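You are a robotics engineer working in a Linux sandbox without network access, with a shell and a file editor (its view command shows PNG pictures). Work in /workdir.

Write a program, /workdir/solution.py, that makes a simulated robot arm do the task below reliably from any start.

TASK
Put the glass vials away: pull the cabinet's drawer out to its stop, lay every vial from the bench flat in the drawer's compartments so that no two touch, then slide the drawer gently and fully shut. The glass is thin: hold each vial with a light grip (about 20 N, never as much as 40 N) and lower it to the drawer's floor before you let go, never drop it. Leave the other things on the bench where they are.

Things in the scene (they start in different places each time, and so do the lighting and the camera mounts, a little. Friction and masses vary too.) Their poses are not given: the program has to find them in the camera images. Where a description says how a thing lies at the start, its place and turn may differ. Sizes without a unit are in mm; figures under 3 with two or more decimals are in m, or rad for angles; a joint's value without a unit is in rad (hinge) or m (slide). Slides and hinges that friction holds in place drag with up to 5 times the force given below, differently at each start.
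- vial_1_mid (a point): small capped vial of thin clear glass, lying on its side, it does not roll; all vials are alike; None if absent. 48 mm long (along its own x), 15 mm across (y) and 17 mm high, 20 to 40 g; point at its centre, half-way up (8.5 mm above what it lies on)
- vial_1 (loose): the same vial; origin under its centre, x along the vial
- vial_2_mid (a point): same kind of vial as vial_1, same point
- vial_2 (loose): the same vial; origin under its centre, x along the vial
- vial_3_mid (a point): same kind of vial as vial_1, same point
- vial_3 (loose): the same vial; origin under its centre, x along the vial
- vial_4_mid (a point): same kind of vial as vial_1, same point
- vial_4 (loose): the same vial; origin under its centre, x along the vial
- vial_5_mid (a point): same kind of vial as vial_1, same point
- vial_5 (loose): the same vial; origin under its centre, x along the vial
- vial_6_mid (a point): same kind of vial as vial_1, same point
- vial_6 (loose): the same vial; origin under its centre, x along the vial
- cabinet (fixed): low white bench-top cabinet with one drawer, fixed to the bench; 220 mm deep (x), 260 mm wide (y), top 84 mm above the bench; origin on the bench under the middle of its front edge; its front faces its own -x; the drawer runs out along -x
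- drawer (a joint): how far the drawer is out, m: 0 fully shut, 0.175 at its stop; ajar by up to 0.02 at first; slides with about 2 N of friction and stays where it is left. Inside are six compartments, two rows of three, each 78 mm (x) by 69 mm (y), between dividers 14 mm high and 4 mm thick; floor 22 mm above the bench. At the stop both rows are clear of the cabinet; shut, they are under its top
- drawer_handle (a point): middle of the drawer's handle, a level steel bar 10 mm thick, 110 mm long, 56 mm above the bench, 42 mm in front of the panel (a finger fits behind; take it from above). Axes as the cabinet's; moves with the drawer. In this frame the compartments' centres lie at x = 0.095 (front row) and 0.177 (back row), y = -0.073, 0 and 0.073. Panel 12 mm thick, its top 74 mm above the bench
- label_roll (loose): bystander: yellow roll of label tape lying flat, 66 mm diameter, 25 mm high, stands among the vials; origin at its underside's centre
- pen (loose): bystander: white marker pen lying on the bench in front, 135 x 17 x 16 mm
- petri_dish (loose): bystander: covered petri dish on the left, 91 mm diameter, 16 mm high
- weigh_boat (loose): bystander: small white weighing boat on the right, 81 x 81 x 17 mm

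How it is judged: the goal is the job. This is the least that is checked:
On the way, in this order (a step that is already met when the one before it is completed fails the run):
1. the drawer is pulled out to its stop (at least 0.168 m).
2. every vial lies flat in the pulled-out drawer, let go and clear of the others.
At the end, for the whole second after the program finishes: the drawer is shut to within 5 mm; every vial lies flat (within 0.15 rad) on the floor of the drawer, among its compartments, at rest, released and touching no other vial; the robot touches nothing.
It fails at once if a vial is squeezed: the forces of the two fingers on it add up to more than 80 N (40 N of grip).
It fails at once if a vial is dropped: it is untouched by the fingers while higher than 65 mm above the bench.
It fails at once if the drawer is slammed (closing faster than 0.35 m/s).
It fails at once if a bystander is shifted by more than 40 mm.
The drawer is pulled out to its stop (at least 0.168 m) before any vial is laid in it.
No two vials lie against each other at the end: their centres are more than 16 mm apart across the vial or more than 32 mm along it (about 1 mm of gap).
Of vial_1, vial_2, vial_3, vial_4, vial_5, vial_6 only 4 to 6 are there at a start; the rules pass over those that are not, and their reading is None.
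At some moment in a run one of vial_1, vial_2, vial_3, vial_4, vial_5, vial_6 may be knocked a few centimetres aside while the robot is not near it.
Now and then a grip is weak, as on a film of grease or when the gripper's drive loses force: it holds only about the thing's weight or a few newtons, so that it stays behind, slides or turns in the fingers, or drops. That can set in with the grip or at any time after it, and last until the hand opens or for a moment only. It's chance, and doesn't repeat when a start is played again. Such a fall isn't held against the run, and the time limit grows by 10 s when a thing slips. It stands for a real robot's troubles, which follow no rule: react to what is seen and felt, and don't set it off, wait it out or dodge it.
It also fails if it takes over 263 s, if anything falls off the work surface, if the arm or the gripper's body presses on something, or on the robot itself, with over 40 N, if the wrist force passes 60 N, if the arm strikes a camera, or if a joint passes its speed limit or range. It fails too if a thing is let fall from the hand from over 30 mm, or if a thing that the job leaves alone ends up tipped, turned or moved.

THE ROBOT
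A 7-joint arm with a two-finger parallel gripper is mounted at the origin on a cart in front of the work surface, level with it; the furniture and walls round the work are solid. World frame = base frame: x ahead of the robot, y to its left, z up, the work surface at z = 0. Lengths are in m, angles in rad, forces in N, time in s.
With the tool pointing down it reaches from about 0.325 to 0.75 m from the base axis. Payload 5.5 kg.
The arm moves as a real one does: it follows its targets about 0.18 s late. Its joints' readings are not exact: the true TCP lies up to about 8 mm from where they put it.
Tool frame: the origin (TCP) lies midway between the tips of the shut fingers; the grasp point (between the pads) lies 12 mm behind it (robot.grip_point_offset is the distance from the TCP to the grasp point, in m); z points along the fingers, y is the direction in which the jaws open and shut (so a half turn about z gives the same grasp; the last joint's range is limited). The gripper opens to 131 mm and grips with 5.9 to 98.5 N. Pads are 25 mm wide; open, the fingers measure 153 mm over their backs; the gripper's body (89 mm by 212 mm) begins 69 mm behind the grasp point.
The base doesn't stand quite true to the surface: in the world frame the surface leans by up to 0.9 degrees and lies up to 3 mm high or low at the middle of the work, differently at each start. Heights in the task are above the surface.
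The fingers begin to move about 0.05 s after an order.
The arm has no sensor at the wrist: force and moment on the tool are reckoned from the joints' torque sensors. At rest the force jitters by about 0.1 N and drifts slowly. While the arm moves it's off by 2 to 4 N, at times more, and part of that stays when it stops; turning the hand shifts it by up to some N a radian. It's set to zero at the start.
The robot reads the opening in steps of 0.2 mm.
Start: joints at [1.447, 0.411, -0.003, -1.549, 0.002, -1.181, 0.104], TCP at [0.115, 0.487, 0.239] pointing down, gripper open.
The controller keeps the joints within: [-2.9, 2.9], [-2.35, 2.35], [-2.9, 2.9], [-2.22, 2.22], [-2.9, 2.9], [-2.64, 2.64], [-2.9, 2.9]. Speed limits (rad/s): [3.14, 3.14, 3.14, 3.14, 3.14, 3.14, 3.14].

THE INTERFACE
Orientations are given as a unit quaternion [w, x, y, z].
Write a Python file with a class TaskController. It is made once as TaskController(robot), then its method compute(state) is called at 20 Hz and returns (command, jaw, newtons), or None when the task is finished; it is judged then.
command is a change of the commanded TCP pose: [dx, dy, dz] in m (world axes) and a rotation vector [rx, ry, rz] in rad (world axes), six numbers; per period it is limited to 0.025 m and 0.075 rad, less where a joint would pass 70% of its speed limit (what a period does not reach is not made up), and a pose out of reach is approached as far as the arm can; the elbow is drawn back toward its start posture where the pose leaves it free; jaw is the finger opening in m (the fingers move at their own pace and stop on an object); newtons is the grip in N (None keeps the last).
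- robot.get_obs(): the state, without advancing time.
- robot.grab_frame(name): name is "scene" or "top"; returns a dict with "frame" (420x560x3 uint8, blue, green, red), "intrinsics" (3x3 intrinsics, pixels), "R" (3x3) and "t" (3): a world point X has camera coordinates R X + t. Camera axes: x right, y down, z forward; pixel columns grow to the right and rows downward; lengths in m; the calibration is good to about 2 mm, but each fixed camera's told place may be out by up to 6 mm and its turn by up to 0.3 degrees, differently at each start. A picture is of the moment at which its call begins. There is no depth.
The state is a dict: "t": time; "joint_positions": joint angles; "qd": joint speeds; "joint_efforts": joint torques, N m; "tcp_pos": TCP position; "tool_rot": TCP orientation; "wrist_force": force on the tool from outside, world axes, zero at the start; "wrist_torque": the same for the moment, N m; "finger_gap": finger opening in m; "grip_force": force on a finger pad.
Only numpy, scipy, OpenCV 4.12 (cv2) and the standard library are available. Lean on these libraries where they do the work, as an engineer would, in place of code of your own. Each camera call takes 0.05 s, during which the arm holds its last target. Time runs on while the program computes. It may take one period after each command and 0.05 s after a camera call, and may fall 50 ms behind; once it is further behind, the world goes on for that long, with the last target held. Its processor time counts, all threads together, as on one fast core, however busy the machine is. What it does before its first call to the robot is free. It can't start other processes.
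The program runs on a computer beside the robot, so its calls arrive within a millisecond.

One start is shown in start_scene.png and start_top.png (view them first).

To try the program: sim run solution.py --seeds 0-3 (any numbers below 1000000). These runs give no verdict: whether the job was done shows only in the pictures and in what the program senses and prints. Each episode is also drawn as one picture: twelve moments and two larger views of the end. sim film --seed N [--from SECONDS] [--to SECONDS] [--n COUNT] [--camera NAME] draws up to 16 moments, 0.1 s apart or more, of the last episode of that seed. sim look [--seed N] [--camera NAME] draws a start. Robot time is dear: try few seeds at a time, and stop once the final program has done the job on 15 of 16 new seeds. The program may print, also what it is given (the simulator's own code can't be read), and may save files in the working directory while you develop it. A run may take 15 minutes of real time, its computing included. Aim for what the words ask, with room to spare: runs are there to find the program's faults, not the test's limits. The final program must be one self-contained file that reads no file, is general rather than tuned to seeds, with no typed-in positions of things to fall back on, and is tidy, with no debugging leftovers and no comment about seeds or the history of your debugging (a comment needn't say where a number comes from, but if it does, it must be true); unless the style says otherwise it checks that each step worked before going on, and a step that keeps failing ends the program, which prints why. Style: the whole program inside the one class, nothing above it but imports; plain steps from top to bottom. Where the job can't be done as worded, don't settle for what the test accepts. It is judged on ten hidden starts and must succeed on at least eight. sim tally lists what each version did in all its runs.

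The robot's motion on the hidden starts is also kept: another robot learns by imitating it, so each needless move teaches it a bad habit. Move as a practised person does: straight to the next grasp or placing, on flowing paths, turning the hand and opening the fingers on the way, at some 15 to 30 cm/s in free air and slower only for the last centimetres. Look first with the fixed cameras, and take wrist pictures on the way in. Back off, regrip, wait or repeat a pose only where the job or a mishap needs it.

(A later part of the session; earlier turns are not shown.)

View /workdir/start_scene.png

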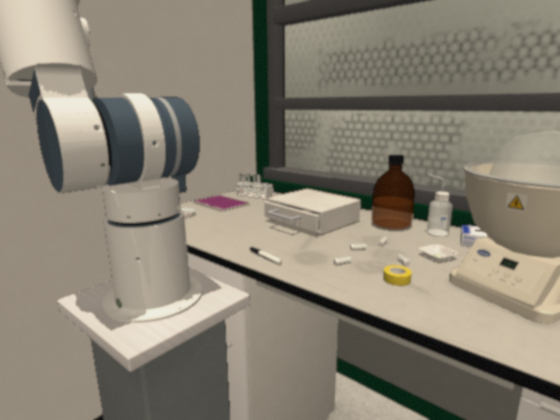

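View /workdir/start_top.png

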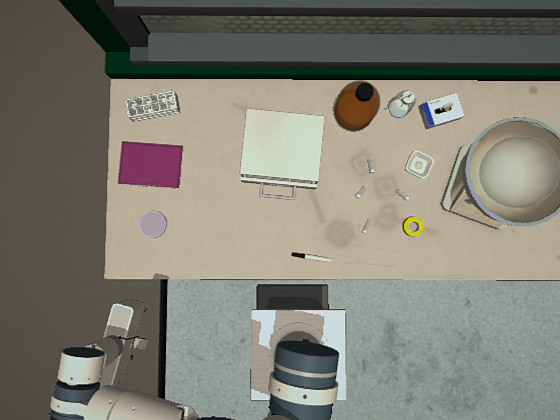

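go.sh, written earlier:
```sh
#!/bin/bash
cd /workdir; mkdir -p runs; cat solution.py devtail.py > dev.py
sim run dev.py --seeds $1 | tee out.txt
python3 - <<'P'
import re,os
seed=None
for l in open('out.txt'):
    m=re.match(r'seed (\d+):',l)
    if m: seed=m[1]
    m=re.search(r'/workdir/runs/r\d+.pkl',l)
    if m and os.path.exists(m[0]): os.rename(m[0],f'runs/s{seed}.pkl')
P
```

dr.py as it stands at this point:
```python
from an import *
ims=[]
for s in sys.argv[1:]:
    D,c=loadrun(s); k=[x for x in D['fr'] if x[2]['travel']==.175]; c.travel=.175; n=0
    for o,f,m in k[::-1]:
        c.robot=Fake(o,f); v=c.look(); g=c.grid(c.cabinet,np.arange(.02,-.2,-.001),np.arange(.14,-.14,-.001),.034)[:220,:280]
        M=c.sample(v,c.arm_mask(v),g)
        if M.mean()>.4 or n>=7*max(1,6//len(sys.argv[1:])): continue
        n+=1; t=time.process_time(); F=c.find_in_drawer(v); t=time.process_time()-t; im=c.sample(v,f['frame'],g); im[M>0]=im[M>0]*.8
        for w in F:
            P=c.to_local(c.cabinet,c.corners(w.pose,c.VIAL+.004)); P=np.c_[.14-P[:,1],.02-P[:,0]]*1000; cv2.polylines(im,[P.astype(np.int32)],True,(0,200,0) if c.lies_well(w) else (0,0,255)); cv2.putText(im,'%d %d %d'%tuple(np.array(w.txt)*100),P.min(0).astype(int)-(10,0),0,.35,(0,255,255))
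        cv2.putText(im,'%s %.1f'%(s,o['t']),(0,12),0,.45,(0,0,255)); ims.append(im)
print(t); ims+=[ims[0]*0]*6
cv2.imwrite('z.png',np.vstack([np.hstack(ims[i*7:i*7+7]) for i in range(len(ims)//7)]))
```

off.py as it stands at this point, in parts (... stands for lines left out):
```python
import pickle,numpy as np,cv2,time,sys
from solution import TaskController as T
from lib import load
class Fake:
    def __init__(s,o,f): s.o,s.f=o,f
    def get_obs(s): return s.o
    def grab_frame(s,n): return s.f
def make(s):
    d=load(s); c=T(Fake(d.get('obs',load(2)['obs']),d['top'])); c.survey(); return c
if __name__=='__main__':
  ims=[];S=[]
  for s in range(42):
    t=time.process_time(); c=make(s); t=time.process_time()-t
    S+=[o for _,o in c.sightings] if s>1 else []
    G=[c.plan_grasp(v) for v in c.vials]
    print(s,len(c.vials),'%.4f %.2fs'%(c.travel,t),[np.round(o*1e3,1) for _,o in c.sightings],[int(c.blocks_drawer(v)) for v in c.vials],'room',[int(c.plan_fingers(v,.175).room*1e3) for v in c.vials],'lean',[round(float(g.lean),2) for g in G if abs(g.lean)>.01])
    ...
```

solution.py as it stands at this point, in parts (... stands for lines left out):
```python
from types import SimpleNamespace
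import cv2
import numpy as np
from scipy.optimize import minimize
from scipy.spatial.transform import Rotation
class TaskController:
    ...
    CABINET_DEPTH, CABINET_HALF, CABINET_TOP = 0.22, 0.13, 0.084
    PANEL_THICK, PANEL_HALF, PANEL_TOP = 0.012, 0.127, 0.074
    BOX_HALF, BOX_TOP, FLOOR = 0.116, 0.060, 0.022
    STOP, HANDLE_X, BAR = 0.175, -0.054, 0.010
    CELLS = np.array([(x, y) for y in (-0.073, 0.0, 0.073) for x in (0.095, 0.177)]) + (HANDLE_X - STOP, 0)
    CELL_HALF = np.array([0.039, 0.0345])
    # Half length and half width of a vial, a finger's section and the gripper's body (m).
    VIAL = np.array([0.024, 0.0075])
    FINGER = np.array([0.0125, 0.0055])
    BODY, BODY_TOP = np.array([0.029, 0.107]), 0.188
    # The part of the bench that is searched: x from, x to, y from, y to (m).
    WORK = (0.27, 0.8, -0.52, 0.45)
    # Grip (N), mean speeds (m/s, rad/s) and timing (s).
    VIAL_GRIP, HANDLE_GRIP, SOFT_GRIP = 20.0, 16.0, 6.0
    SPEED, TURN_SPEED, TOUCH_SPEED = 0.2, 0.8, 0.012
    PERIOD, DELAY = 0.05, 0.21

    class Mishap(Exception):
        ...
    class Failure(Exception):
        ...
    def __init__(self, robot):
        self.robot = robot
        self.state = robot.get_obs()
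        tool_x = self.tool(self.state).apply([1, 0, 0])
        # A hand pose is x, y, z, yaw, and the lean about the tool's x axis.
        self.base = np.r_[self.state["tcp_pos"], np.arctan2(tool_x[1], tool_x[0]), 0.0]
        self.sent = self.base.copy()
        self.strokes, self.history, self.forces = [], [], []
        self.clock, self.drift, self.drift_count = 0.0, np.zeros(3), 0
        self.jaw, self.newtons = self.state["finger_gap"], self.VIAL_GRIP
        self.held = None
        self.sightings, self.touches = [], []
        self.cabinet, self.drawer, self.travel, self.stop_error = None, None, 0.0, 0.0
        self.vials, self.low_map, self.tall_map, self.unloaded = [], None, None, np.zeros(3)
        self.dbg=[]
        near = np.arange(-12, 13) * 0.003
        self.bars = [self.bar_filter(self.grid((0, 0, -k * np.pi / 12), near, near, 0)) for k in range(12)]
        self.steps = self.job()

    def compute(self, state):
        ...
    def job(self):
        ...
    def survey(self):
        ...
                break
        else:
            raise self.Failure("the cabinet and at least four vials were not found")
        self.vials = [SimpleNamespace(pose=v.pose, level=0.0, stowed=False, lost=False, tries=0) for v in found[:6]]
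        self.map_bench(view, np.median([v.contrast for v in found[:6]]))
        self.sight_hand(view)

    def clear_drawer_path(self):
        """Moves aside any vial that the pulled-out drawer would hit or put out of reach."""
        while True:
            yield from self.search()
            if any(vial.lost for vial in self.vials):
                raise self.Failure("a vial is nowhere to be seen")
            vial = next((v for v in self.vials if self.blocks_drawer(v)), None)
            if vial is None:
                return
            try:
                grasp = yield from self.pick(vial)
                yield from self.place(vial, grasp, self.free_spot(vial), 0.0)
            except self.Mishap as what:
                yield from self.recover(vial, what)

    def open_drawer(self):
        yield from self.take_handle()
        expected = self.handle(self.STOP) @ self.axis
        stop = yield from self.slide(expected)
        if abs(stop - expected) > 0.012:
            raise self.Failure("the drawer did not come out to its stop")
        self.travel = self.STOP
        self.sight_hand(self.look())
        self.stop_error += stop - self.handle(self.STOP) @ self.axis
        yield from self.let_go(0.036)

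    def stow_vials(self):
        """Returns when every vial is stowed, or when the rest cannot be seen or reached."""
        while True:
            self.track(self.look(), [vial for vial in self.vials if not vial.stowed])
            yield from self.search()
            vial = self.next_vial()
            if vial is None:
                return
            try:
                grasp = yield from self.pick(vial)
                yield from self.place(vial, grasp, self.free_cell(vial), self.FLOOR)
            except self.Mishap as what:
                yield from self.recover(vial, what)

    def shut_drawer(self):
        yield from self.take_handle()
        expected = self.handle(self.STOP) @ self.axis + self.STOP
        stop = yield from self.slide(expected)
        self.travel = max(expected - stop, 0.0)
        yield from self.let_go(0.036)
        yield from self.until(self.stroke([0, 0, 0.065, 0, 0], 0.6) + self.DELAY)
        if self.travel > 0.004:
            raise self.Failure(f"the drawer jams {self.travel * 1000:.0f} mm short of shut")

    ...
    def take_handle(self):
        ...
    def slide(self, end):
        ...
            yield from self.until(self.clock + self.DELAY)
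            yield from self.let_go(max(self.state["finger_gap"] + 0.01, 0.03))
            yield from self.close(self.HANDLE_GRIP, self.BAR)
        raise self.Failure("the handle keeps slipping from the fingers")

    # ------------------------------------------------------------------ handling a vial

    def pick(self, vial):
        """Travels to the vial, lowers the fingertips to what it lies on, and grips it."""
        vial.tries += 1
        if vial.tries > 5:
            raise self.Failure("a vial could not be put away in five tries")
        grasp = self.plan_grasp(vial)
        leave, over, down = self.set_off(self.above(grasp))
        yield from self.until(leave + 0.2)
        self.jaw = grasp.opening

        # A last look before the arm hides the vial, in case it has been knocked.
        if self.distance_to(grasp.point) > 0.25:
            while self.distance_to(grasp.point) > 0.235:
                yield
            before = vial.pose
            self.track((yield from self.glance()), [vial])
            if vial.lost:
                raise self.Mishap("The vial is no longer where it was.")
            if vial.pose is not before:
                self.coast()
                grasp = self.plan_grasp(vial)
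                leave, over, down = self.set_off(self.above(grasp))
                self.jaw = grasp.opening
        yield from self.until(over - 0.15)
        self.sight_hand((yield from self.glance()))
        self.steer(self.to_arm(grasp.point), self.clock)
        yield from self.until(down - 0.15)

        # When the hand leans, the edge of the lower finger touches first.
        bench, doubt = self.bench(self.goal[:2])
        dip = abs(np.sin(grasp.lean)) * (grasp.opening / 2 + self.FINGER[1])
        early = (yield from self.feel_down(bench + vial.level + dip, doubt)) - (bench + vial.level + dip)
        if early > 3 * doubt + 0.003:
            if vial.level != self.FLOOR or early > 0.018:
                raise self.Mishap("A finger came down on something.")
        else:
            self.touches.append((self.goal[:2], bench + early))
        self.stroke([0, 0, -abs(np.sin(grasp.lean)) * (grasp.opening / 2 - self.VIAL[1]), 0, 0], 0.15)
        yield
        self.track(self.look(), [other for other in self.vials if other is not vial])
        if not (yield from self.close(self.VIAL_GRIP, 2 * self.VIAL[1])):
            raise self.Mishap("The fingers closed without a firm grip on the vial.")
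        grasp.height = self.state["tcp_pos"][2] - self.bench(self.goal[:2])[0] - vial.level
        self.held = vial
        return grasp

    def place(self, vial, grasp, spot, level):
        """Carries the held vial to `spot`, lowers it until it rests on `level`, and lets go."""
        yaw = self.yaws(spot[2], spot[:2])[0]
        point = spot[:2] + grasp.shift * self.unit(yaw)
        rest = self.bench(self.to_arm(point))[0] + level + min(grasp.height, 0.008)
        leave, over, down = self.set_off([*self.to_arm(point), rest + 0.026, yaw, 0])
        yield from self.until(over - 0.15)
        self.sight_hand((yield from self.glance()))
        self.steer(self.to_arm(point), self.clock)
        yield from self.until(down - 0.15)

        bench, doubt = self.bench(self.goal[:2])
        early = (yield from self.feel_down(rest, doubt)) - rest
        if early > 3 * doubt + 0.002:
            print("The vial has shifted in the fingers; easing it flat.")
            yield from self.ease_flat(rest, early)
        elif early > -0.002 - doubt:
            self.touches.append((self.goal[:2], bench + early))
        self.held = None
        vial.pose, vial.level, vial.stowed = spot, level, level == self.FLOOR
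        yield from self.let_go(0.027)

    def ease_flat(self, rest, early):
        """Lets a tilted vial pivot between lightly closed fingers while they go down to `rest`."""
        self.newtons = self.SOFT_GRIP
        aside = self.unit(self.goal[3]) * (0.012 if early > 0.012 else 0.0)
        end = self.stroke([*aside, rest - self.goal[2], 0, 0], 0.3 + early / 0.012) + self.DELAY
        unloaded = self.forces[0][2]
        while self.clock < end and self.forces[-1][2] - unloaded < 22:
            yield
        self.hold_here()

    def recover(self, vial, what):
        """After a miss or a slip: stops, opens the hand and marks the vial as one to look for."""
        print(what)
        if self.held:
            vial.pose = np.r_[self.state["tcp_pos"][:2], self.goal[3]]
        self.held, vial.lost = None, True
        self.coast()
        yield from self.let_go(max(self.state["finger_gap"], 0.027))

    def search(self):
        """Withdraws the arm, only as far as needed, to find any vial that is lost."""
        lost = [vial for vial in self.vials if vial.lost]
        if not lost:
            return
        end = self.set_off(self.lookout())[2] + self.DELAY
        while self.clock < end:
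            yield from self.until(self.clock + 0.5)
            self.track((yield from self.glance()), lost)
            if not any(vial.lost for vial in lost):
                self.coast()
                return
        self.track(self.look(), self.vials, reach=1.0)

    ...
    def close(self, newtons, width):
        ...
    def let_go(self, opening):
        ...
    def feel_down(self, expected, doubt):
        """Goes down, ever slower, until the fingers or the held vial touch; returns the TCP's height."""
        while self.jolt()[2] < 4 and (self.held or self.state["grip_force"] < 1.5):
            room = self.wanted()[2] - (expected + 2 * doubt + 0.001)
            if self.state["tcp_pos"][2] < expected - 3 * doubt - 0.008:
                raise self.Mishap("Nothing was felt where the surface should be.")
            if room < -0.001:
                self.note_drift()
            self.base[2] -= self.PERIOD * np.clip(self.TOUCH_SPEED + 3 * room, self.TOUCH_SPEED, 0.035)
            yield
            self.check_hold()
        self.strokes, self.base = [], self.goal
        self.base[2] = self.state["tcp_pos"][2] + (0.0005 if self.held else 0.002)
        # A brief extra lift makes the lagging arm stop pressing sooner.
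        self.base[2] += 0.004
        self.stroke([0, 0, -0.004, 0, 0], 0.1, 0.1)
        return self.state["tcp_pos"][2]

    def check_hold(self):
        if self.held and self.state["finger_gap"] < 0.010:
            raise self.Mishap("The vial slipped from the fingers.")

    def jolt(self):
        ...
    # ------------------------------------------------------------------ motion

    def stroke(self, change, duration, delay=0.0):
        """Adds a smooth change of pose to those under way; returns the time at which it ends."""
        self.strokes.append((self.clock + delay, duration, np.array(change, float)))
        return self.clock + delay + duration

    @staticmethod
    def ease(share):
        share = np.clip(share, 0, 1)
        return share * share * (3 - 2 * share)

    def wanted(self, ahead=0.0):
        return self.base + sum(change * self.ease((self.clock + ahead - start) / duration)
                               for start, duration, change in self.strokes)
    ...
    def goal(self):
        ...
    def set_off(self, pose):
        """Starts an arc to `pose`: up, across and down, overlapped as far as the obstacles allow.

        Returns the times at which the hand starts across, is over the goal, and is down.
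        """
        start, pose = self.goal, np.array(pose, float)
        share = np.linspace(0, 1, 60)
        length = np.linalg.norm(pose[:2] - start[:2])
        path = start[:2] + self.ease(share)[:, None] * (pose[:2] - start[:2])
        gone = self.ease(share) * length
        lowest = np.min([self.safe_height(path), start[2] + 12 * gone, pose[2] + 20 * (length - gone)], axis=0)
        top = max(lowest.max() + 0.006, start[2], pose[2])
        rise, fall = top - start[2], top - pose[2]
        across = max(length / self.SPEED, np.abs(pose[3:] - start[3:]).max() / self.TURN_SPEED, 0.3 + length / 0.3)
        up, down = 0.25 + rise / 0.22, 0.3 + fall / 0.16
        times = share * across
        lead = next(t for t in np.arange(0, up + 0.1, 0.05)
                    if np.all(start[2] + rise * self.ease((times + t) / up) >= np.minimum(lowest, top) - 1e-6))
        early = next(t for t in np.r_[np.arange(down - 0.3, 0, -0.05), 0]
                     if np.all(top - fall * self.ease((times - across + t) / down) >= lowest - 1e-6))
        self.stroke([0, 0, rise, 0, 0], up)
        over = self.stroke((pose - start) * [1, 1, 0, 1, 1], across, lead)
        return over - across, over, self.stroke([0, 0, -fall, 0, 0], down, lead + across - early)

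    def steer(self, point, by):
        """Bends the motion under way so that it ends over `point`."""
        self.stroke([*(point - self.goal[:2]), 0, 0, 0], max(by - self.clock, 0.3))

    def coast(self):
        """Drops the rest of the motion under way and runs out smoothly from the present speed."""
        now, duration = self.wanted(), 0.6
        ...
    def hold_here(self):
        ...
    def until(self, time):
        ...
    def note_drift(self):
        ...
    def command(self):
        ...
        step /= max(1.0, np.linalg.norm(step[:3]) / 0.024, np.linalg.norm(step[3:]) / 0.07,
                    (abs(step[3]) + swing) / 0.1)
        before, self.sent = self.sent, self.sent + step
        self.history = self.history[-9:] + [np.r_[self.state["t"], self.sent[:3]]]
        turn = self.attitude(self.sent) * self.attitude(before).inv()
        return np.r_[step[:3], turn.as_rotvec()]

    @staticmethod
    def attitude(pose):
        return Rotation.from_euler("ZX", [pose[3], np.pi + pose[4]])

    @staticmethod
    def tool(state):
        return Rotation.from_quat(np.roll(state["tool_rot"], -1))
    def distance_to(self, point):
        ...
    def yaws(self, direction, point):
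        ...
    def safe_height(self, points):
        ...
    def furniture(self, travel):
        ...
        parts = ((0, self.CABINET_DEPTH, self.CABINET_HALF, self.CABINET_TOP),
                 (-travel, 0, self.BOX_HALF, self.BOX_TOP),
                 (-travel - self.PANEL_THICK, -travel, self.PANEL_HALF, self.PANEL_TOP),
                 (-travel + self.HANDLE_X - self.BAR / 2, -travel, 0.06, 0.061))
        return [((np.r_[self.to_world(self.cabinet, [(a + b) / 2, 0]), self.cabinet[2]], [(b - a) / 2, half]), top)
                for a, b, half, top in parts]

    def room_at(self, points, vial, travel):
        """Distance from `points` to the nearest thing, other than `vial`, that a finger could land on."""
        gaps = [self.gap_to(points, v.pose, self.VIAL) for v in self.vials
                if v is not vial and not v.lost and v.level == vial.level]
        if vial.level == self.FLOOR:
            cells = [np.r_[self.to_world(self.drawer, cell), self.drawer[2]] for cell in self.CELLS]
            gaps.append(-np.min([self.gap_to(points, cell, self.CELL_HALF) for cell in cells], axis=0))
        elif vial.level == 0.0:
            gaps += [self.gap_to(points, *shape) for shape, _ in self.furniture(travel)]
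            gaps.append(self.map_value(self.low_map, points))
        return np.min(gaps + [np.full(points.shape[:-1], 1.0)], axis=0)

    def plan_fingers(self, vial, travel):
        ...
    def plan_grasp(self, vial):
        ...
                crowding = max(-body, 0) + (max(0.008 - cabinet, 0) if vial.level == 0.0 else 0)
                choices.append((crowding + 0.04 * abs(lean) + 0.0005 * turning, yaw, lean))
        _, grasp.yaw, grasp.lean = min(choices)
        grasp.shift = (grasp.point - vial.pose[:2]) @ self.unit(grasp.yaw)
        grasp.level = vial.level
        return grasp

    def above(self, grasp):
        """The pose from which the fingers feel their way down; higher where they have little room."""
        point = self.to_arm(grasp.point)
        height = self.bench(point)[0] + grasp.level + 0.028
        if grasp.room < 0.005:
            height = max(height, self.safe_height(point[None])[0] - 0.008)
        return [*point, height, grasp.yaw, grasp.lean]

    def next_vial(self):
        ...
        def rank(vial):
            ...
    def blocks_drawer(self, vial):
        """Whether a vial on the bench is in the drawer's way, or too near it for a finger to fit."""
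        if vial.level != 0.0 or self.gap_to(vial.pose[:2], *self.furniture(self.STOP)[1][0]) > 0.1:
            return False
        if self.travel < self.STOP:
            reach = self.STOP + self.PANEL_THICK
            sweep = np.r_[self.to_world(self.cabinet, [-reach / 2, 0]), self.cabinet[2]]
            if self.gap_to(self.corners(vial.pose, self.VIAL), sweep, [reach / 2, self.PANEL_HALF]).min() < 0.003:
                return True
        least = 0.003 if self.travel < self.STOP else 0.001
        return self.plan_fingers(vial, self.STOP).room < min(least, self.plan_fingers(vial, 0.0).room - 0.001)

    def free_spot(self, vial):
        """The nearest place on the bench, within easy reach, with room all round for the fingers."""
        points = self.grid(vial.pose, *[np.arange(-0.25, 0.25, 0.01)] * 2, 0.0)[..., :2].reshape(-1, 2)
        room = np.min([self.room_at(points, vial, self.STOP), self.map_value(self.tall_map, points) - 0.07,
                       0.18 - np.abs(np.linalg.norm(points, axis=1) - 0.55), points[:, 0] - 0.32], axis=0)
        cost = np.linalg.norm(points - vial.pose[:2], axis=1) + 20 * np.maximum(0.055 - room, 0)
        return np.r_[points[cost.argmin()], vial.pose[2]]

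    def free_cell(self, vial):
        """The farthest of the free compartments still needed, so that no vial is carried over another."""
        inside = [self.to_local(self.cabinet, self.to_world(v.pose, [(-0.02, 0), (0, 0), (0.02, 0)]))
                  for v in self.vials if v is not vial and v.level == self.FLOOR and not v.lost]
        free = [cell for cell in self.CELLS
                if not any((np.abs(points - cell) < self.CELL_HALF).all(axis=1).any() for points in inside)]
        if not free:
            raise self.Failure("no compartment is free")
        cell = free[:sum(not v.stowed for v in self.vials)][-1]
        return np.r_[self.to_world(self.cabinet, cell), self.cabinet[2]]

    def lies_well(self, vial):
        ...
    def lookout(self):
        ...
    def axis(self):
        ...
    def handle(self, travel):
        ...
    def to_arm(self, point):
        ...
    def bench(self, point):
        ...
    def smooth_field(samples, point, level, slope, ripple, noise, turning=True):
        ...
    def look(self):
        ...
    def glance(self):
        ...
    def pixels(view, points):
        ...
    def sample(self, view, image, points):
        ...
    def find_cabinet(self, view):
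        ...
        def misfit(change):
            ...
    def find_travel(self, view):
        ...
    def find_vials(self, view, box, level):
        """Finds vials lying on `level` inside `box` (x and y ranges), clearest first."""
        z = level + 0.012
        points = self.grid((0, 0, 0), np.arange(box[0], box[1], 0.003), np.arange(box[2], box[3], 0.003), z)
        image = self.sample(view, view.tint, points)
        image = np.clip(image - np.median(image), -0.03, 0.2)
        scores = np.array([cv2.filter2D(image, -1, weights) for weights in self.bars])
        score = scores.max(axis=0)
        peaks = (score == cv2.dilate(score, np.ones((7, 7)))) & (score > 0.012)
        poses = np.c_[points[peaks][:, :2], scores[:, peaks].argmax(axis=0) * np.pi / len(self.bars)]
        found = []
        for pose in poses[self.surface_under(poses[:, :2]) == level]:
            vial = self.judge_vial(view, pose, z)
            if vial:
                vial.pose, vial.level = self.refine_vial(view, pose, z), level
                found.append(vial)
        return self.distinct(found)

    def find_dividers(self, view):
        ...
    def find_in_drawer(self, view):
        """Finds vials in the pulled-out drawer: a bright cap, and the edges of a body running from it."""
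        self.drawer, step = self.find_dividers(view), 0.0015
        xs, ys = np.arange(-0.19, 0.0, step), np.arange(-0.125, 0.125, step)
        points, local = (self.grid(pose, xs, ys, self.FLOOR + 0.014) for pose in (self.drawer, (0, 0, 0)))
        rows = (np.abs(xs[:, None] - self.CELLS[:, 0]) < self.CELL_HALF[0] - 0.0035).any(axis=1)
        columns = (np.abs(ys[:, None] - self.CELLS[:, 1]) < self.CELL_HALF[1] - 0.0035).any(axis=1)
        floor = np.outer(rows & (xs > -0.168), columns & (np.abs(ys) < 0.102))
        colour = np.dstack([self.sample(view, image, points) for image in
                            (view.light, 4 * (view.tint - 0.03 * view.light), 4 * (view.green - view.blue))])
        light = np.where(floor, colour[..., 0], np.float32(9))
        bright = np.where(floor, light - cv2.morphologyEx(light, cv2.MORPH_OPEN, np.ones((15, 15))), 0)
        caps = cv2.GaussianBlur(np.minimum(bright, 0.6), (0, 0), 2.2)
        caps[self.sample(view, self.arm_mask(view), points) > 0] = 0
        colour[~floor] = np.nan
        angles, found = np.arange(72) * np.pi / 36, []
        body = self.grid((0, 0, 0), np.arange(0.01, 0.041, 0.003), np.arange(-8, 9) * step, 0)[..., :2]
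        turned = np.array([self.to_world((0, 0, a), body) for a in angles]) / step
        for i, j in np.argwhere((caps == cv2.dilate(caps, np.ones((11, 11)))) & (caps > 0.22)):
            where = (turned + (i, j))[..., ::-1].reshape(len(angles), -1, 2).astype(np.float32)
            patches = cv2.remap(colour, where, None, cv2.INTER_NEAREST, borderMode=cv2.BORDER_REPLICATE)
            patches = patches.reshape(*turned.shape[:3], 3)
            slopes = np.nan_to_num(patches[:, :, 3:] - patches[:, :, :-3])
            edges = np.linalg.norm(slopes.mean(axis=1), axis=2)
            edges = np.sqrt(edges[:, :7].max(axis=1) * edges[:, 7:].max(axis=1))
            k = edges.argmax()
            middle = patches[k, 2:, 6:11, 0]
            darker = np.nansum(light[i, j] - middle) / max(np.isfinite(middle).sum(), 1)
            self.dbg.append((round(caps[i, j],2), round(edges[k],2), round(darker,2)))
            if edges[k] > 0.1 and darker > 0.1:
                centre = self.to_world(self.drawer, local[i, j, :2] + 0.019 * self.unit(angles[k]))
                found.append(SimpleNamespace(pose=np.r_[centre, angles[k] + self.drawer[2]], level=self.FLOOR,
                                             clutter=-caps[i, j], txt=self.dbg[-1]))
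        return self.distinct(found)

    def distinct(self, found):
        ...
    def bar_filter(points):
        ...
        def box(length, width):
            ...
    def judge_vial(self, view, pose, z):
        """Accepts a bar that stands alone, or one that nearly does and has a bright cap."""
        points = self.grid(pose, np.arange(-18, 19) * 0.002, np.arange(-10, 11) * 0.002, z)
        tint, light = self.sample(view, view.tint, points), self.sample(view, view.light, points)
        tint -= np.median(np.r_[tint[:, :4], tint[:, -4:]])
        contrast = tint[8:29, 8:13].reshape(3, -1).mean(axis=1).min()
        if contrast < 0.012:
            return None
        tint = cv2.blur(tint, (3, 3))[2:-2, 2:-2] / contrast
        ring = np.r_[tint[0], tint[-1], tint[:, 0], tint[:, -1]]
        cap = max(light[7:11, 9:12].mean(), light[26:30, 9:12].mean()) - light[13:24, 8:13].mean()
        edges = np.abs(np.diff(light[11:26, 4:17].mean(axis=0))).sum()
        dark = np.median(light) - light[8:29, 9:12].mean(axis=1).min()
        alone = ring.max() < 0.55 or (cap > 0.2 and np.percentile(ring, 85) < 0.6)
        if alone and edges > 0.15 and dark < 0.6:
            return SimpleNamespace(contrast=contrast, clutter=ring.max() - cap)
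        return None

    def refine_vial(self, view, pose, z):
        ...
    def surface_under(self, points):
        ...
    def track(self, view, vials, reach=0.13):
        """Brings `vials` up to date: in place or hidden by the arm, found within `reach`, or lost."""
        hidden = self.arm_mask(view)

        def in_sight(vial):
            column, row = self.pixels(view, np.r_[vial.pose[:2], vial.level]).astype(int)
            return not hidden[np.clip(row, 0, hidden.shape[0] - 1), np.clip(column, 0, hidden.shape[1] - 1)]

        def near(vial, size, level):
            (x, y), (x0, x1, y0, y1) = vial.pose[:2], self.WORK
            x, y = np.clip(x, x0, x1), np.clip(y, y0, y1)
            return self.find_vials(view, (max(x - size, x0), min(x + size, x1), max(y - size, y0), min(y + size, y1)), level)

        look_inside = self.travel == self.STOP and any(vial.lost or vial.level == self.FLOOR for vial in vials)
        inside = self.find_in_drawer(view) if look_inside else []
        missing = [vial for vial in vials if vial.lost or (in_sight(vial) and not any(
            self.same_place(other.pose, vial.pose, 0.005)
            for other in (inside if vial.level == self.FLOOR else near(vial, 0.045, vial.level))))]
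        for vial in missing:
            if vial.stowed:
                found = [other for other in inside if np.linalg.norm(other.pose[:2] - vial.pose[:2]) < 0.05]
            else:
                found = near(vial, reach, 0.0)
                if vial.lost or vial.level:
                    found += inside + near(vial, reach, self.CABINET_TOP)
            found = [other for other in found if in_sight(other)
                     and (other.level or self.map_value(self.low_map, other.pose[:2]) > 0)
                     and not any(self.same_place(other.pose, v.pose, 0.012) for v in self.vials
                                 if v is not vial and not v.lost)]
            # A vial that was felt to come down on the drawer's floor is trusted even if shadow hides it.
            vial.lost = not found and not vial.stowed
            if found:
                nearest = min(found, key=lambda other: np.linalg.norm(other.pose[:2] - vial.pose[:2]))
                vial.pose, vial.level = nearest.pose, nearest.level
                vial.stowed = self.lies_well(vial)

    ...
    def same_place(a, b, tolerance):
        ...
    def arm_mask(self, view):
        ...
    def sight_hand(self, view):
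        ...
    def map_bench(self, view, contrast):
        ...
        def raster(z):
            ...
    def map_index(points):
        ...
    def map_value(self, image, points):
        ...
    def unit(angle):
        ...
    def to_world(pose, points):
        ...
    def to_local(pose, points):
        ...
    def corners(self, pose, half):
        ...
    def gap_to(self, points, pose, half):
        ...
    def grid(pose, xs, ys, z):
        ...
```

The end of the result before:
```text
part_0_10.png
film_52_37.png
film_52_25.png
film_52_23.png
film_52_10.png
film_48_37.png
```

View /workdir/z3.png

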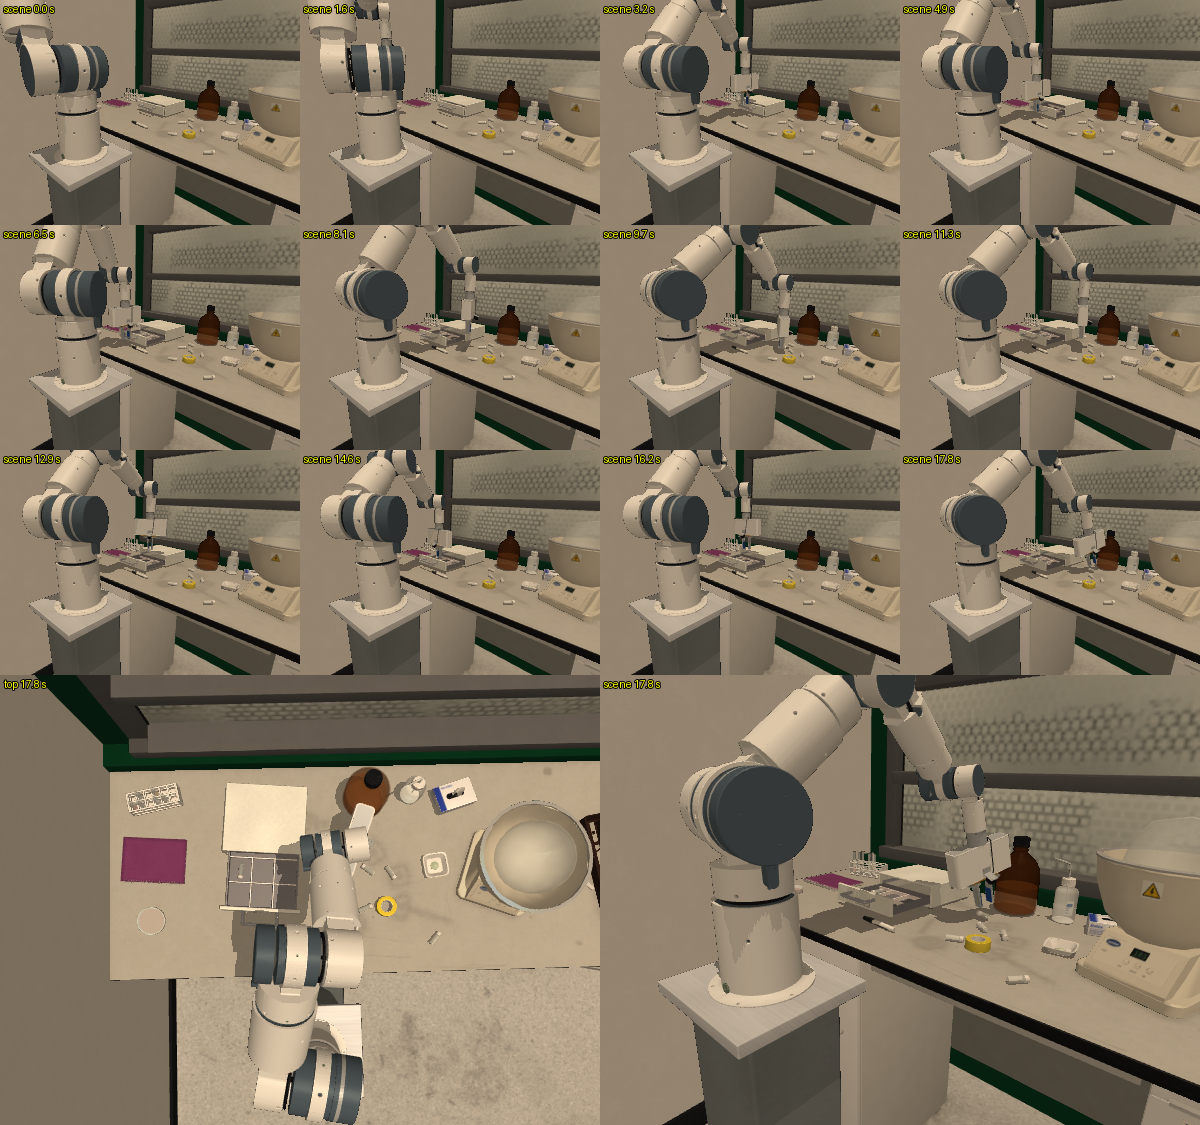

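```bash
cd /workdir; python3 - <<'E'
from off import *
for s in (10,23):
  c=make(s)
  for v in c.vials:
    g=c.plan_grasp(v)
    if abs(g.lean)>.01:
        o=np.array([(x, y) for x in (-1, 0, 1) for y in (-1, -0.5, 0.5, 1)]) * c.BODY
        print(s,v.pose,g.lean,[c.map_value(c.tall_map,c.to_world(np.r_[g.point,g.yaw],o+(0,-k*g.lean))).min() for k in (.11,.085)])
E
python3 - <<'E'
s=open('/workdir/solution.py').read()
def R(a,b):
    global s
    assert s.count(a)>=1,a
    s=s.replace(a,b)
def B(a,b,new):
    global s
    i=s.index(a); j=s.index(b,i); s=s[:i]+new+s[j:]
B("        angles, found = np.arange(72)","        return self.distinct(found)",'''        caps[light < np.percentile(light[floor], 90) + 0.03] = 0
        angles, found = np.arange(72) * np.pi / 36, []
        body = self.grid((0, 0, 0), np.arange(0.008, 0.042, 0.003), np.arange(-7, 8) * step, 0)[..., :2]
        turned = np.array([self.to_world((0, 0, a), body) for a in angles]) / step
        for i, j in np.argwhere((caps == cv2.dilate(caps, np.ones((11, 11)))) & (caps > 0.25)):
            # The body differs from the floor on its left and on its right in the same way, all along.
            where = (turned + (i, j))[..., ::-1].reshape(len(angles), -1, 2).astype(np.float32)
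            patches = cv2.remap(colour, where, None, cv2.INTER_NEAREST, borderMode=cv2.BORDER_REPLICATE)
            patches = patches.reshape(*turned.shape[:3], 3)
            left, middle, right = (patches[:, :, part].mean(axis=2) for part in np.s_[1:3, 5:10, -3:-1])
            left, right = np.where(np.isnan(left), right, left), np.where(np.isnan(right), left, right)
            left, right = (np.nan_to_num(middle - side).clip(-0.3, 0.3).mean(axis=1) for side in (left, right))
            ridge = np.linalg.norm(np.where(left * right > 0, np.minimum(abs(left), abs(right)), 0), axis=1)
            ridge = np.convolve(np.r_[ridge[-1], ridge, ridge[0]], [0.25, 0.5, 0.25], "valid")
            k = ridge.argmax()
            self.dbg.append((caps[i, j], ridge[k], 0))
            if ridge[k] > 0.04:
                centre = self.to_world(self.drawer, local[i, j, :2] + 0.019 * self.unit(angles[k]))
                found.append(SimpleNamespace(pose=np.r_[centre, angles[k] + self.drawer[2]], level=self.FLOOR,
                                             clutter=-light[i, j], txt=self.dbg[-1]))
''')
open('/workdir/solution.py','w').write(s)
E
python3 dr.py 23 25 0 35 36 37; sed -i 's/max(1,6\/\/len(sys.argv\[1:\]))/max(1,9\/\/len(sys.argv[1:]))/' dr.py
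```

View /workdir/z.png

```text
10 [ 0.693      -0.142       1.24899694] -0.24 [np.float32(-0.014393801), np.float32(-0.020787599)]
23 [ 0.65348312 -0.17040813  1.21899694] -0.07999999999999996 [np.float32(0.0028000001), np.float32(0.002)]
0.024054484999999737
```

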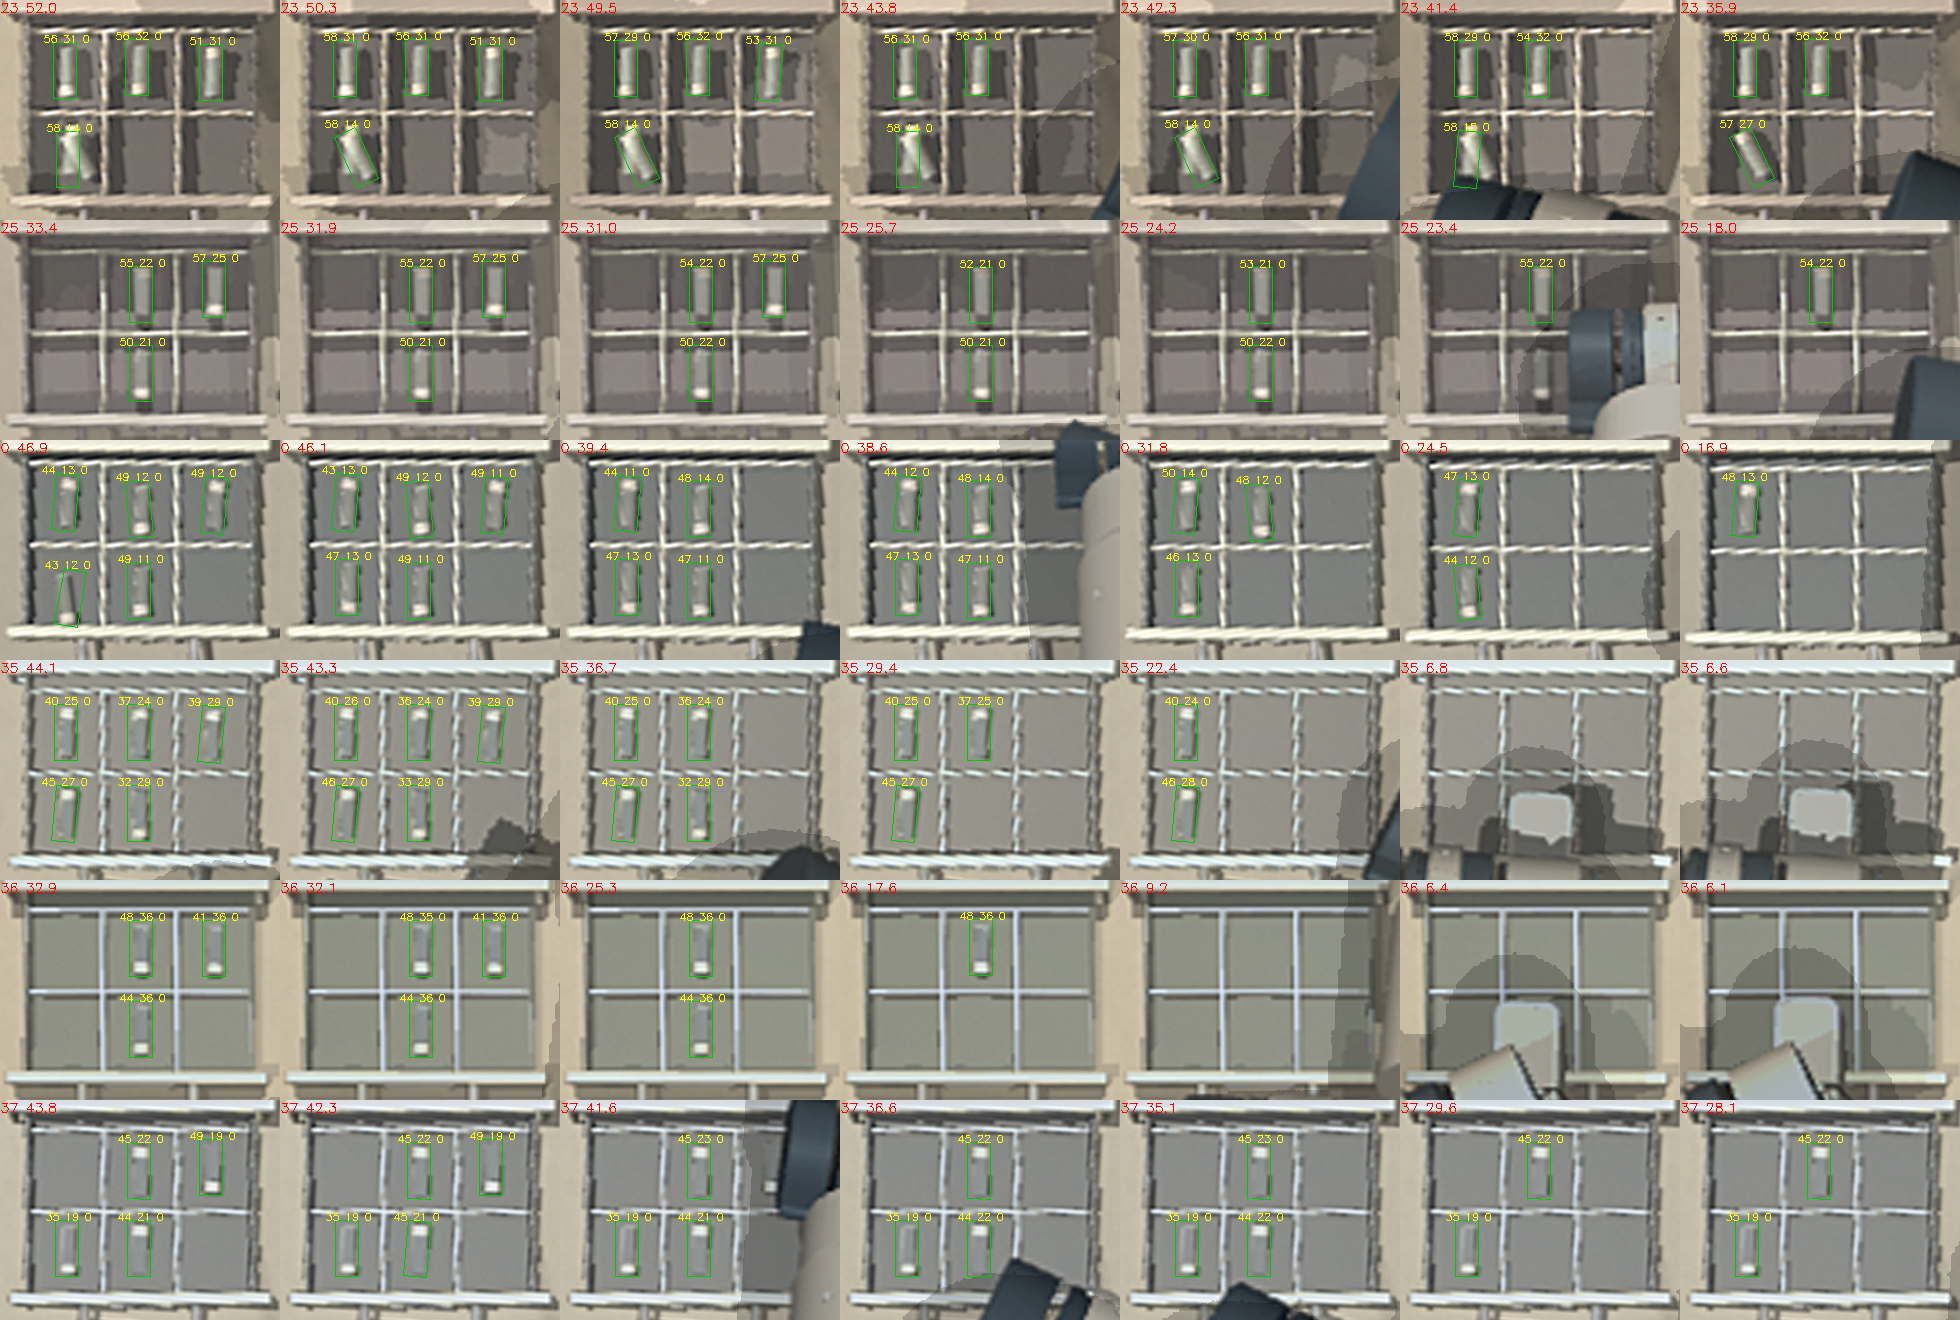

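```bash
cd /workdir; python3 - <<'E'
s=open('/workdir/solution.py').read()
def R(a,b):
    global s
    assert s.count(a)>=1,a
    s=s.replace(a,b)
def B(a,b,new):
    global s
    i=s.index(a); j=s.index(b,i); s=s[:i]+new+s[j:]
R("self.dbg=[]\n        ","")
R("            self.dbg.append((caps[i, j], ridge[k], 0))\n","")
R(", txt=self.dbg[-1]","")
R("self.vials, self.low_map, self.tall_map, self.unloaded = [], None, None, np.zeros(3)","self.vials, self.barred, self.low_map, self.tall_map = [], [], None, None")
R("        self.held = None\n        self.sightings","        self.held, self.unloaded = None, np.zeros(3)\n        self.sightings")
B("    def clear_drawer_path(","    def open_drawer",'''    def clear_drawer_path(self):
        """Moves aside any vial that the pulled-out drawer would hit or put out of reach."""
        while True:
            yield from self.search()
            if any(vial.lost for vial in self.vials):
                raise self.Failure("a vial is nowhere to be seen")
            vial = next((v for v in self.vials if self.blocks_drawer(v)), None)
            if vial is None:
                return
            yield from self.move(vial)

''')
B("    def stow_vials(","    def shut_drawer",'''    def stow_vials(self):
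        """Returns when every vial is stowed, or when the rest cannot be seen or reached."""
        while not all(vial.stowed for vial in self.vials):
            self.track(self.look(), [vial for vial in self.vials if not vial.stowed])
            vial = self.next_vial()
            if vial is None:
                yield from self.search()
                vial = self.next_vial()
            if vial is None:
                return
            yield from self.move(vial)

''')
R('''    def pick(self, vial):''','''    def move(self, vial):
        """Lays a vial in the drawer, or on a clear spot if the drawer is shut or the grip must be end to end."""
        try:
            grasp = yield from self.pick(vial)
            for _ in range(3):
                if self.travel == self.STOP and not grasp.turn:
                    spot, level = self.free_cell(vial), self.FLOOR
                else:
                    spot, level = self.free_spot(vial), 0.0
                if (yield from self.place(vial, grasp, spot, level)):
                    return
                print("Something lies where the vial was to go; choosing another place.")
                self.barred.append(SimpleNamespace(pose=spot, level=level, lost=False))
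            raise self.Failure("the vial could not be set down")
        except self.Mishap as what:
            print(what)
        if self.held:
            vial.pose = np.r_[self.state["tcp_pos"][:2], self.goal[3]]
        self.held, vial.lost = None, True
        self.coast()
        yield from self.let_go(max(self.state["finger_gap"], 0.027))
        yield from self.search()

    def pick(self, vial):''')
B("    def recover(","    def search(","")
R('''        yield
        self.track(self.look(), [other for other in self.vials if other is not vial])
        if not (yield from self.close(self.VIAL_GRIP, 2 * self.VIAL[1])):''','''        yield from self.until(self.clock + 0.09)
        if not (yield from self.close(self.VIAL_GRIP, grasp.width)):''')
R("(grasp.opening / 2 - self.VIAL[1]), 0, 0], 0.15)","(grasp.opening - grasp.width) / 2, 0, 0], 0.15)")
R('''        self.held = vial
''','''        self.held = grasp
''')
R('''if self.held and self.state["finger_gap"] < 0.010:''','''if self.held and self.state["finger_gap"] < self.held.width - 0.005:''')
R("if vial.tries > 5:","if vial.tries > 6:");R("in five tries","in six tries")
R('''until it rests on `level`, and lets go."""
        yaw = self.yaws(spot[2], spot[:2])[0]''','''and lets go if it comes to rest on `level`."""
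        yaw = self.yaws(spot[2] + grasp.turn, spot[:2])[0]''')
R("Carries the held vial to `spot`, lowers it and lets go","Carries the held vial to `spot`, lowers it, and lets go")
B("        if early > 3 * doubt + 0.002:\n            print","    def search(",'''        if early > 3 * doubt + 0.002:
            print("The vial touched early; easing it flat.")
            if (yield from self.ease_flat(rest, early)) > 3 * doubt + 0.004:
                return False
        elif early > -0.002 - doubt:
            self.touches.append((self.goal[:2], bench + early))
        self.held = None
        vial.pose, vial.level, vial.stowed = spot, level, level == self.FLOOR
        yield from self.let_go(grasp.width + 0.012)
        return True

    def ease_flat(self, rest, early):
        """Lets a tilted vial pivot between lightly closed fingers; returns how far short of `rest` they stop."""
        unloaded, self.newtons = self.forces[0][2], self.SOFT_GRIP
        yield from self.until(self.clock + 0.4)
        aside = self.unit(self.goal[3]) * (0.01 if early > 0.013 else 0.0)
        end = self.stroke([*aside, rest - self.goal[2], 0, 0], 0.3 + early / 0.009) + self.DELAY
        while self.clock < end and self.forces[-1][2] - unloaded < 20:
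            yield
            self.check_hold()
        self.hold_here()
        self.newtons = self.VIAL_GRIP
        return self.state["tcp_pos"][2] - rest

''')
R("self.TOUCH_SPEED, 0.035)","self.TOUCH_SPEED, 0.028)")
R('''        self.stroke([0, 0, rise, 0, 0], up)
''','''        self.stroke([0, 0, rise, 0, 0], up)

        # The path bows towards the robot if the turning hand would sweep a tall thing.
        poses = start + self.ease(share)[:, None] * (pose - start)
        bows = np.outer([0, 0.015, 0.03, 0.05], -poses[30, :2] / np.linalg.norm(poses[30, :2]))
        bulge = self.ease(1 - np.abs(2 * share - 1))
        bow = min(bows, key=lambda bow: sum(self.crowding(poses[k] + np.r_[bow * bulge[k], 0, 0, 0])
                                            for k in range(4, 58, 4)))
        self.stroke([*bow, 0, 0, 0], across / 2, lead)
        self.stroke([*-bow, 0, 0, 0], across / 2, lead + across / 2)
''')
B("    def room_at(","    def above(",'''    def room_at(self, points, vial, level, travel):
        """Distance from `points` to the nearest thing on `level`, other than `vial`, that a finger could land on."""
        gaps = [self.gap_to(points, v.pose, self.VIAL) for v in self.others(vial, level)]
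        if level == self.FLOOR:
            cells = [np.r_[self.to_world(self.drawer, cell), self.drawer[2]] for cell in self.CELLS]
            gaps.append(-np.min([self.gap_to(points, cell, self.CELL_HALF) for cell in cells], axis=0))
        elif level == 0.0:
            gaps += [self.gap_to(points, *shape) for shape, _ in self.furniture(travel)]
            gaps.append(self.map_value(self.low_map, points))
        return np.min(gaps + [np.ones(points.shape[:-1])], axis=0)

    def others(self, vial, level):
        return [v for v in self.vials + self.barred if v is not vial and v.level == level and not v.lost]

    def crowding(self, pose):
        """How far the gripper's body at the hand pose `pose` reaches into the margin round the tall things."""
        outline = [(x, y) for x in (-1, 0, 1) for y in (-1, -0.5, 0.5, 1)] * self.BODY
        points = self.to_world(pose[[0, 1, 3]], np.r_[outline, self.HOUSING] - (0, 0.085 * pose[4]))
        return max(0.002 - self.map_value(self.tall_map, points).min(), 0.0)

    def plan_fingers(self, vial, travel, turn=0.0):
        """Chooses where to grip and how far out each finger comes down; a quarter `turn` grips end to end."""
        half, frame = self.VIAL[0 if turn else 1], vial.pose + (0, 0, turn)
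        shifts = np.array([0, 0.004, -0.004] + ([] if turn else [0.008, -0.008]))
        outs = np.arange(0.002, 0.0111, 0.001)
        edge = np.array([(x, y) for x in np.linspace(-1, 1, 5) for y in (0, 1, 2)]) * self.FINGER
        shift, side, out, corner = np.ix_(shifts, [1, -1], outs, range(len(edge)))
        local = np.stack(np.broadcast_arrays(shift + edge[corner, 0], side * (half + out + edge[corner, 1])), axis=-1)
        room = np.minimum(self.room_at(self.to_world(frame, local), vial, vial.level, travel).min(axis=3), outs)
        best = np.argmax(room.max(axis=2).min(axis=1) - 0.4 * np.abs(shifts))
        left, right = outs[room[best].argmax(axis=1)]
        return SimpleNamespace(point=self.to_world(frame, [shifts[best], (left - right) / 2]), level=vial.level,
                               width=2 * half, opening=2 * half + left + right, turn=turn,
                               room=room[best].max(axis=1).min())

    def plan_grasp(self, vial):
        """Grips across the vial, leaning a little from tall things if need be, or else end to end."""
        choices, cabinet = [], self.furniture(0.0)[0][0]
        for turn in (0.0, np.pi / 2):
            grasp = self.plan_fingers(vial, self.travel, turn)
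            cramped = max(0.004 - grasp.room, 0) + (0.002 if turn else 0)
            for yaw in self.yaws(vial.pose[2] + turn, grasp.point):
                onward = min(abs(a - yaw) for a in self.yaws(self.cabinet[2], self.cabinet[:2]))
                cost = cramped + 0.0001 * ((yaw - self.goal[3]) ** 2 + onward ** 2)
                if vial.level == 0.0:
                    housing = self.to_world(np.r_[grasp.point, yaw], self.HOUSING)
                    cost += 0.002 * (self.gap_to(housing, *cabinet).min() < 0.008)
                for lean in (0.0,) if turn else np.linspace(-0.15, 0.15, 7):
                    crowding = self.crowding(np.r_[grasp.point, 0, yaw, lean])
                    choices.append((cost + crowding + 0.008 * abs(lean), crowding, yaw, lean, grasp))
        _, crowding, yaw, lean, grasp = min(choices, key=lambda choice: choice[0])
        if crowding > 0.01:
            raise self.Failure("the hand does not fit where a vial lies")
        grasp.yaw, grasp.lean, grasp.shift = yaw, lean, (grasp.point - vial.pose[:2]) @ self.unit(yaw)
        return grasp

''')
R('''    # The part of the bench''','''    # Outer corners of the housing that juts from the body's side, in the hand's frame (m).
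    HOUSING = np.array([(-0.062, -0.02), (-0.062, 0.02)])
    # The part of the bench''')
B("        if self.travel < self.STOP:\n            reach","    def free_spot",'''        if self.travel == self.STOP:
            return max(self.plan_fingers(vial, self.STOP, turn).room for turn in (0.0, np.pi / 2)) < 0.002
        reach = self.STOP + self.PANEL_THICK
        sweep = np.r_[self.to_world(self.cabinet, [-reach / 2, 0]), self.cabinet[2]]
        return (self.gap_to(self.corners(vial.pose, self.VIAL), sweep, [reach / 2, self.PANEL_HALF]).min() < 0.003
                or self.plan_fingers(vial, self.STOP).room < min(0.003, self.plan_fingers(vial, 0.0).room - 0.001))

''')
R('''        if vial.level != 0.0 or self.gap_to(vial.pose[:2]''','''        if vial.level != 0.0 or self.gap_to(vial.pose[:2]''')
R("self.room_at(points, vial, self.STOP)","self.room_at(points, vial, 0.0, self.STOP)")
R("self.map_value(self.tall_map, points) - 0.07","self.map_value(self.tall_map, points) - 0.065")
R('''                  for v in self.vials if v is not vial and v.level == self.FLOOR and not v.lost]''','''                  for v in self.others(vial, self.FLOOR)]''')
R('''        tint -= np.median(np.r_[tint[:, :4], tint[:, -4:]])''','''        tint -= max(np.median(tint[:, :4]), np.median(tint[:, -4:]))''')
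B("        look_inside =","    @staticmethod\n    def same_place",'''        inside = []
        if self.travel == self.STOP and any(vial.lost or vial.level for vial in vials):
            inside = self.find_in_drawer(view)
            for vial in self.vials:
                if vial.stowed and inside and in_sight(vial):
                    inside.sort(key=lambda other: np.linalg.norm(other.pose[:2] - vial.pose[:2]))
                    if np.linalg.norm(inside[0].pose[:2] - vial.pose[:2]) < 0.035:
                        del inside[0]
        missing = [vial for vial in vials if vial.lost or (in_sight(vial) and not any(
            self.same_place(other.pose, vial.pose, 0.005)
            for other in (inside if vial.level == self.FLOOR else near(vial, 0.045, vial.level))))]
        for vial in missing:
            found = [other for other in near(vial, reach, 0.0) if self.map_value(self.low_map, other.pose[:2]) > 0]
            if vial.lost or vial.level:
                found += inside + near(vial, reach, self.CABINET_TOP)
            found = [other for other in found if in_sight(other)
                     and np.linalg.norm(other.pose[:2] - vial.pose[:2]) < reach
                     and not any(self.same_place(other.pose, v.pose, 0.012) for v in self.others(vial, other.level))]
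            vial.lost = not found
            if found:
                nearest = min(found, key=lambda other: np.linalg.norm(other.pose[:2] - vial.pose[:2]))
                vial.pose, vial.level = nearest.pose, nearest.level
                vial.stowed = self.lies_well(vial)

''')
R("        self.track(self.look(), self.vials, reach=1.0)","        self.track(self.look(), [vial for vial in self.vials if not vial.stowed], reach=1.0)")
R('''            self.track((yield from self.glance()), lost)
            if not any(vial.lost for vial in lost):''','''            self.track((yield from self.glance()), [vial for vial in lost if vial.lost])
            if not any(vial.lost for vial in lost):''')
open('/workdir/solution.py','w').write(s)
E
sed -i "s/; cv2.putText(im,'%d %d %d'.*$//" dr.py
sed -i "s/'lean',\[round(float(g.lean),2) for g in G if abs(g.lean)>.01\]/'lean',[round(float(g.lean),2) for g in G if abs(g.lean)>.01],'END'*sum(g.turn>0 for g in G)/" off.py
python3 off.py | awk '{printf "%s:%s ", $1,$2}'; echo; python3 off.py | grep -v 'lean \[\] $' | sed 's/\[np.complex.*j)\]//'; ./go.sh 10,23,6 | grep -v drawn
```

```text
0:6 1:6 2:5 3:4 4:5 5:5 6:4 7:6 8:6 9:4 10:6 11:5 12:5 13:4 14:5 15:4 16:6 17:5 18:6 19:6 20:5 21:5 22:5 23:6 24:5 25:4 26:5 27:4 28:5 29:4 30:4 31:5 32:6 33:5 34:5 35:6 36:4 37:5 38:6 39:4 40:6 41:6 (2.1579560416315308e-05-0.00023620490046497554j):0.0038416287416692383 
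5 5 0.0020 0.66s  [0, 0, 0, 0, 0] room [11, 11, 10, 10, 11] lean [-0.1] 
6 4 0.0245 0.56s  [0, 0, 0, 0] room [4, 11, 11, 11] lean [] END
10 6 0.0100 0.59s  [0, 0, 0, 0, 0, 0] room [11, 11, 11, 11, 11, 11] lean [] END
14 5 0.0130 0.55s  [0, 0, 0, 0, 0] room [11, 11, 11, 11, 11] lean [] END
23 6 0.0130 0.62s  [0, 0, 0, 0, 0, 0] room [11, 11, 11, 11, 11, 11] lean [-0.1] 
24 5 0.0120 0.52s  [0, 0, 0, 0, 0] room [11, 11, 11, 11, 11] lean [-0.15] 
27 4 0.0195 0.63s  [0, 0, 0, 0] room [11, 11, 11, 11] lean [] END
30 4 0.0150 0.55s  [0, 0, 0, 0] room [11, 10, 11, 11] lean [-0.1, -0.05] 
41 6 0.0175 0.57s  [0, 0, 0, 0, 0, 0] room [11, 11, 11, 11, 11, 11] lean [-0.1] 
(2.1579560416315308e-05-0.00023620490046497554j) 0.0038416287416692383 0.004391324010175598
seed 10: ran (67.41 s, 0.56 s of it while the program computed)
  peaks (forces smoothed over 0.04 s; joint_speed as a share of its limit): {'wrist_N': 25.34, 'joint_speed': 0.44}
  printed:
    24.23 A finger came down on something.
    30.88 A finger came down on something.
    37.63 A finger came down on something.
    43.90 A finger came down on something.
    50.18 A finger came down on something.
    56.48 A finger came down on something.
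    62.67 A finger came down on something.
    65.88 Stopped: a vial could not be put away in six tries
    65.88 /workdir/runs/r1799225434925.pkl stop_error 1.8 touch [-0.6, 1.3, -1.3, -0.4] sight 20
seed 23: ran (62.3 s, 0.1 s of it while the program computed)
  peaks (forces smoothed over 0.04 s; joint_speed as a share of its limit): {'wrist_N': 32.15, 'joint_speed': 0.5}
  printed:
    61.00 Done: 6 vials are in the shut drawer.
    61.00 /workdir/runs/r1799225434646.pkl stop_error 0.1 touch [3.6, 2.1, 5.3, 2.9, 5.1, 2.3, 4.8, 2.4, 6.9, 3.4, 5.1, 2.9] sight 12
seed 6: ran (54.26 s, 0.16 s of it while the program computed)
  peaks (forces smoothed over 0.04 s; joint_speed as a share of its limit): {'wrist_N': 24.5, 'joint_speed': 0.52}
  printed:
    22.45 A finger came down on something.
    27.45 A finger came down on something.
    31.85 A finger came down on something.
    36.40 A finger came down on something.
    41.00 A finger came down on something.
    45.60 A finger came down on something.
    50.20 A finger came down on something.
    52.75 Stopped: a vial could not be put away in six tries
    52.75 /workdir/runs/r1799225435269.pkl stop_error -4.4 touch [1.1, 0.8, 0.1, 0.7] sight 14
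3 run
```

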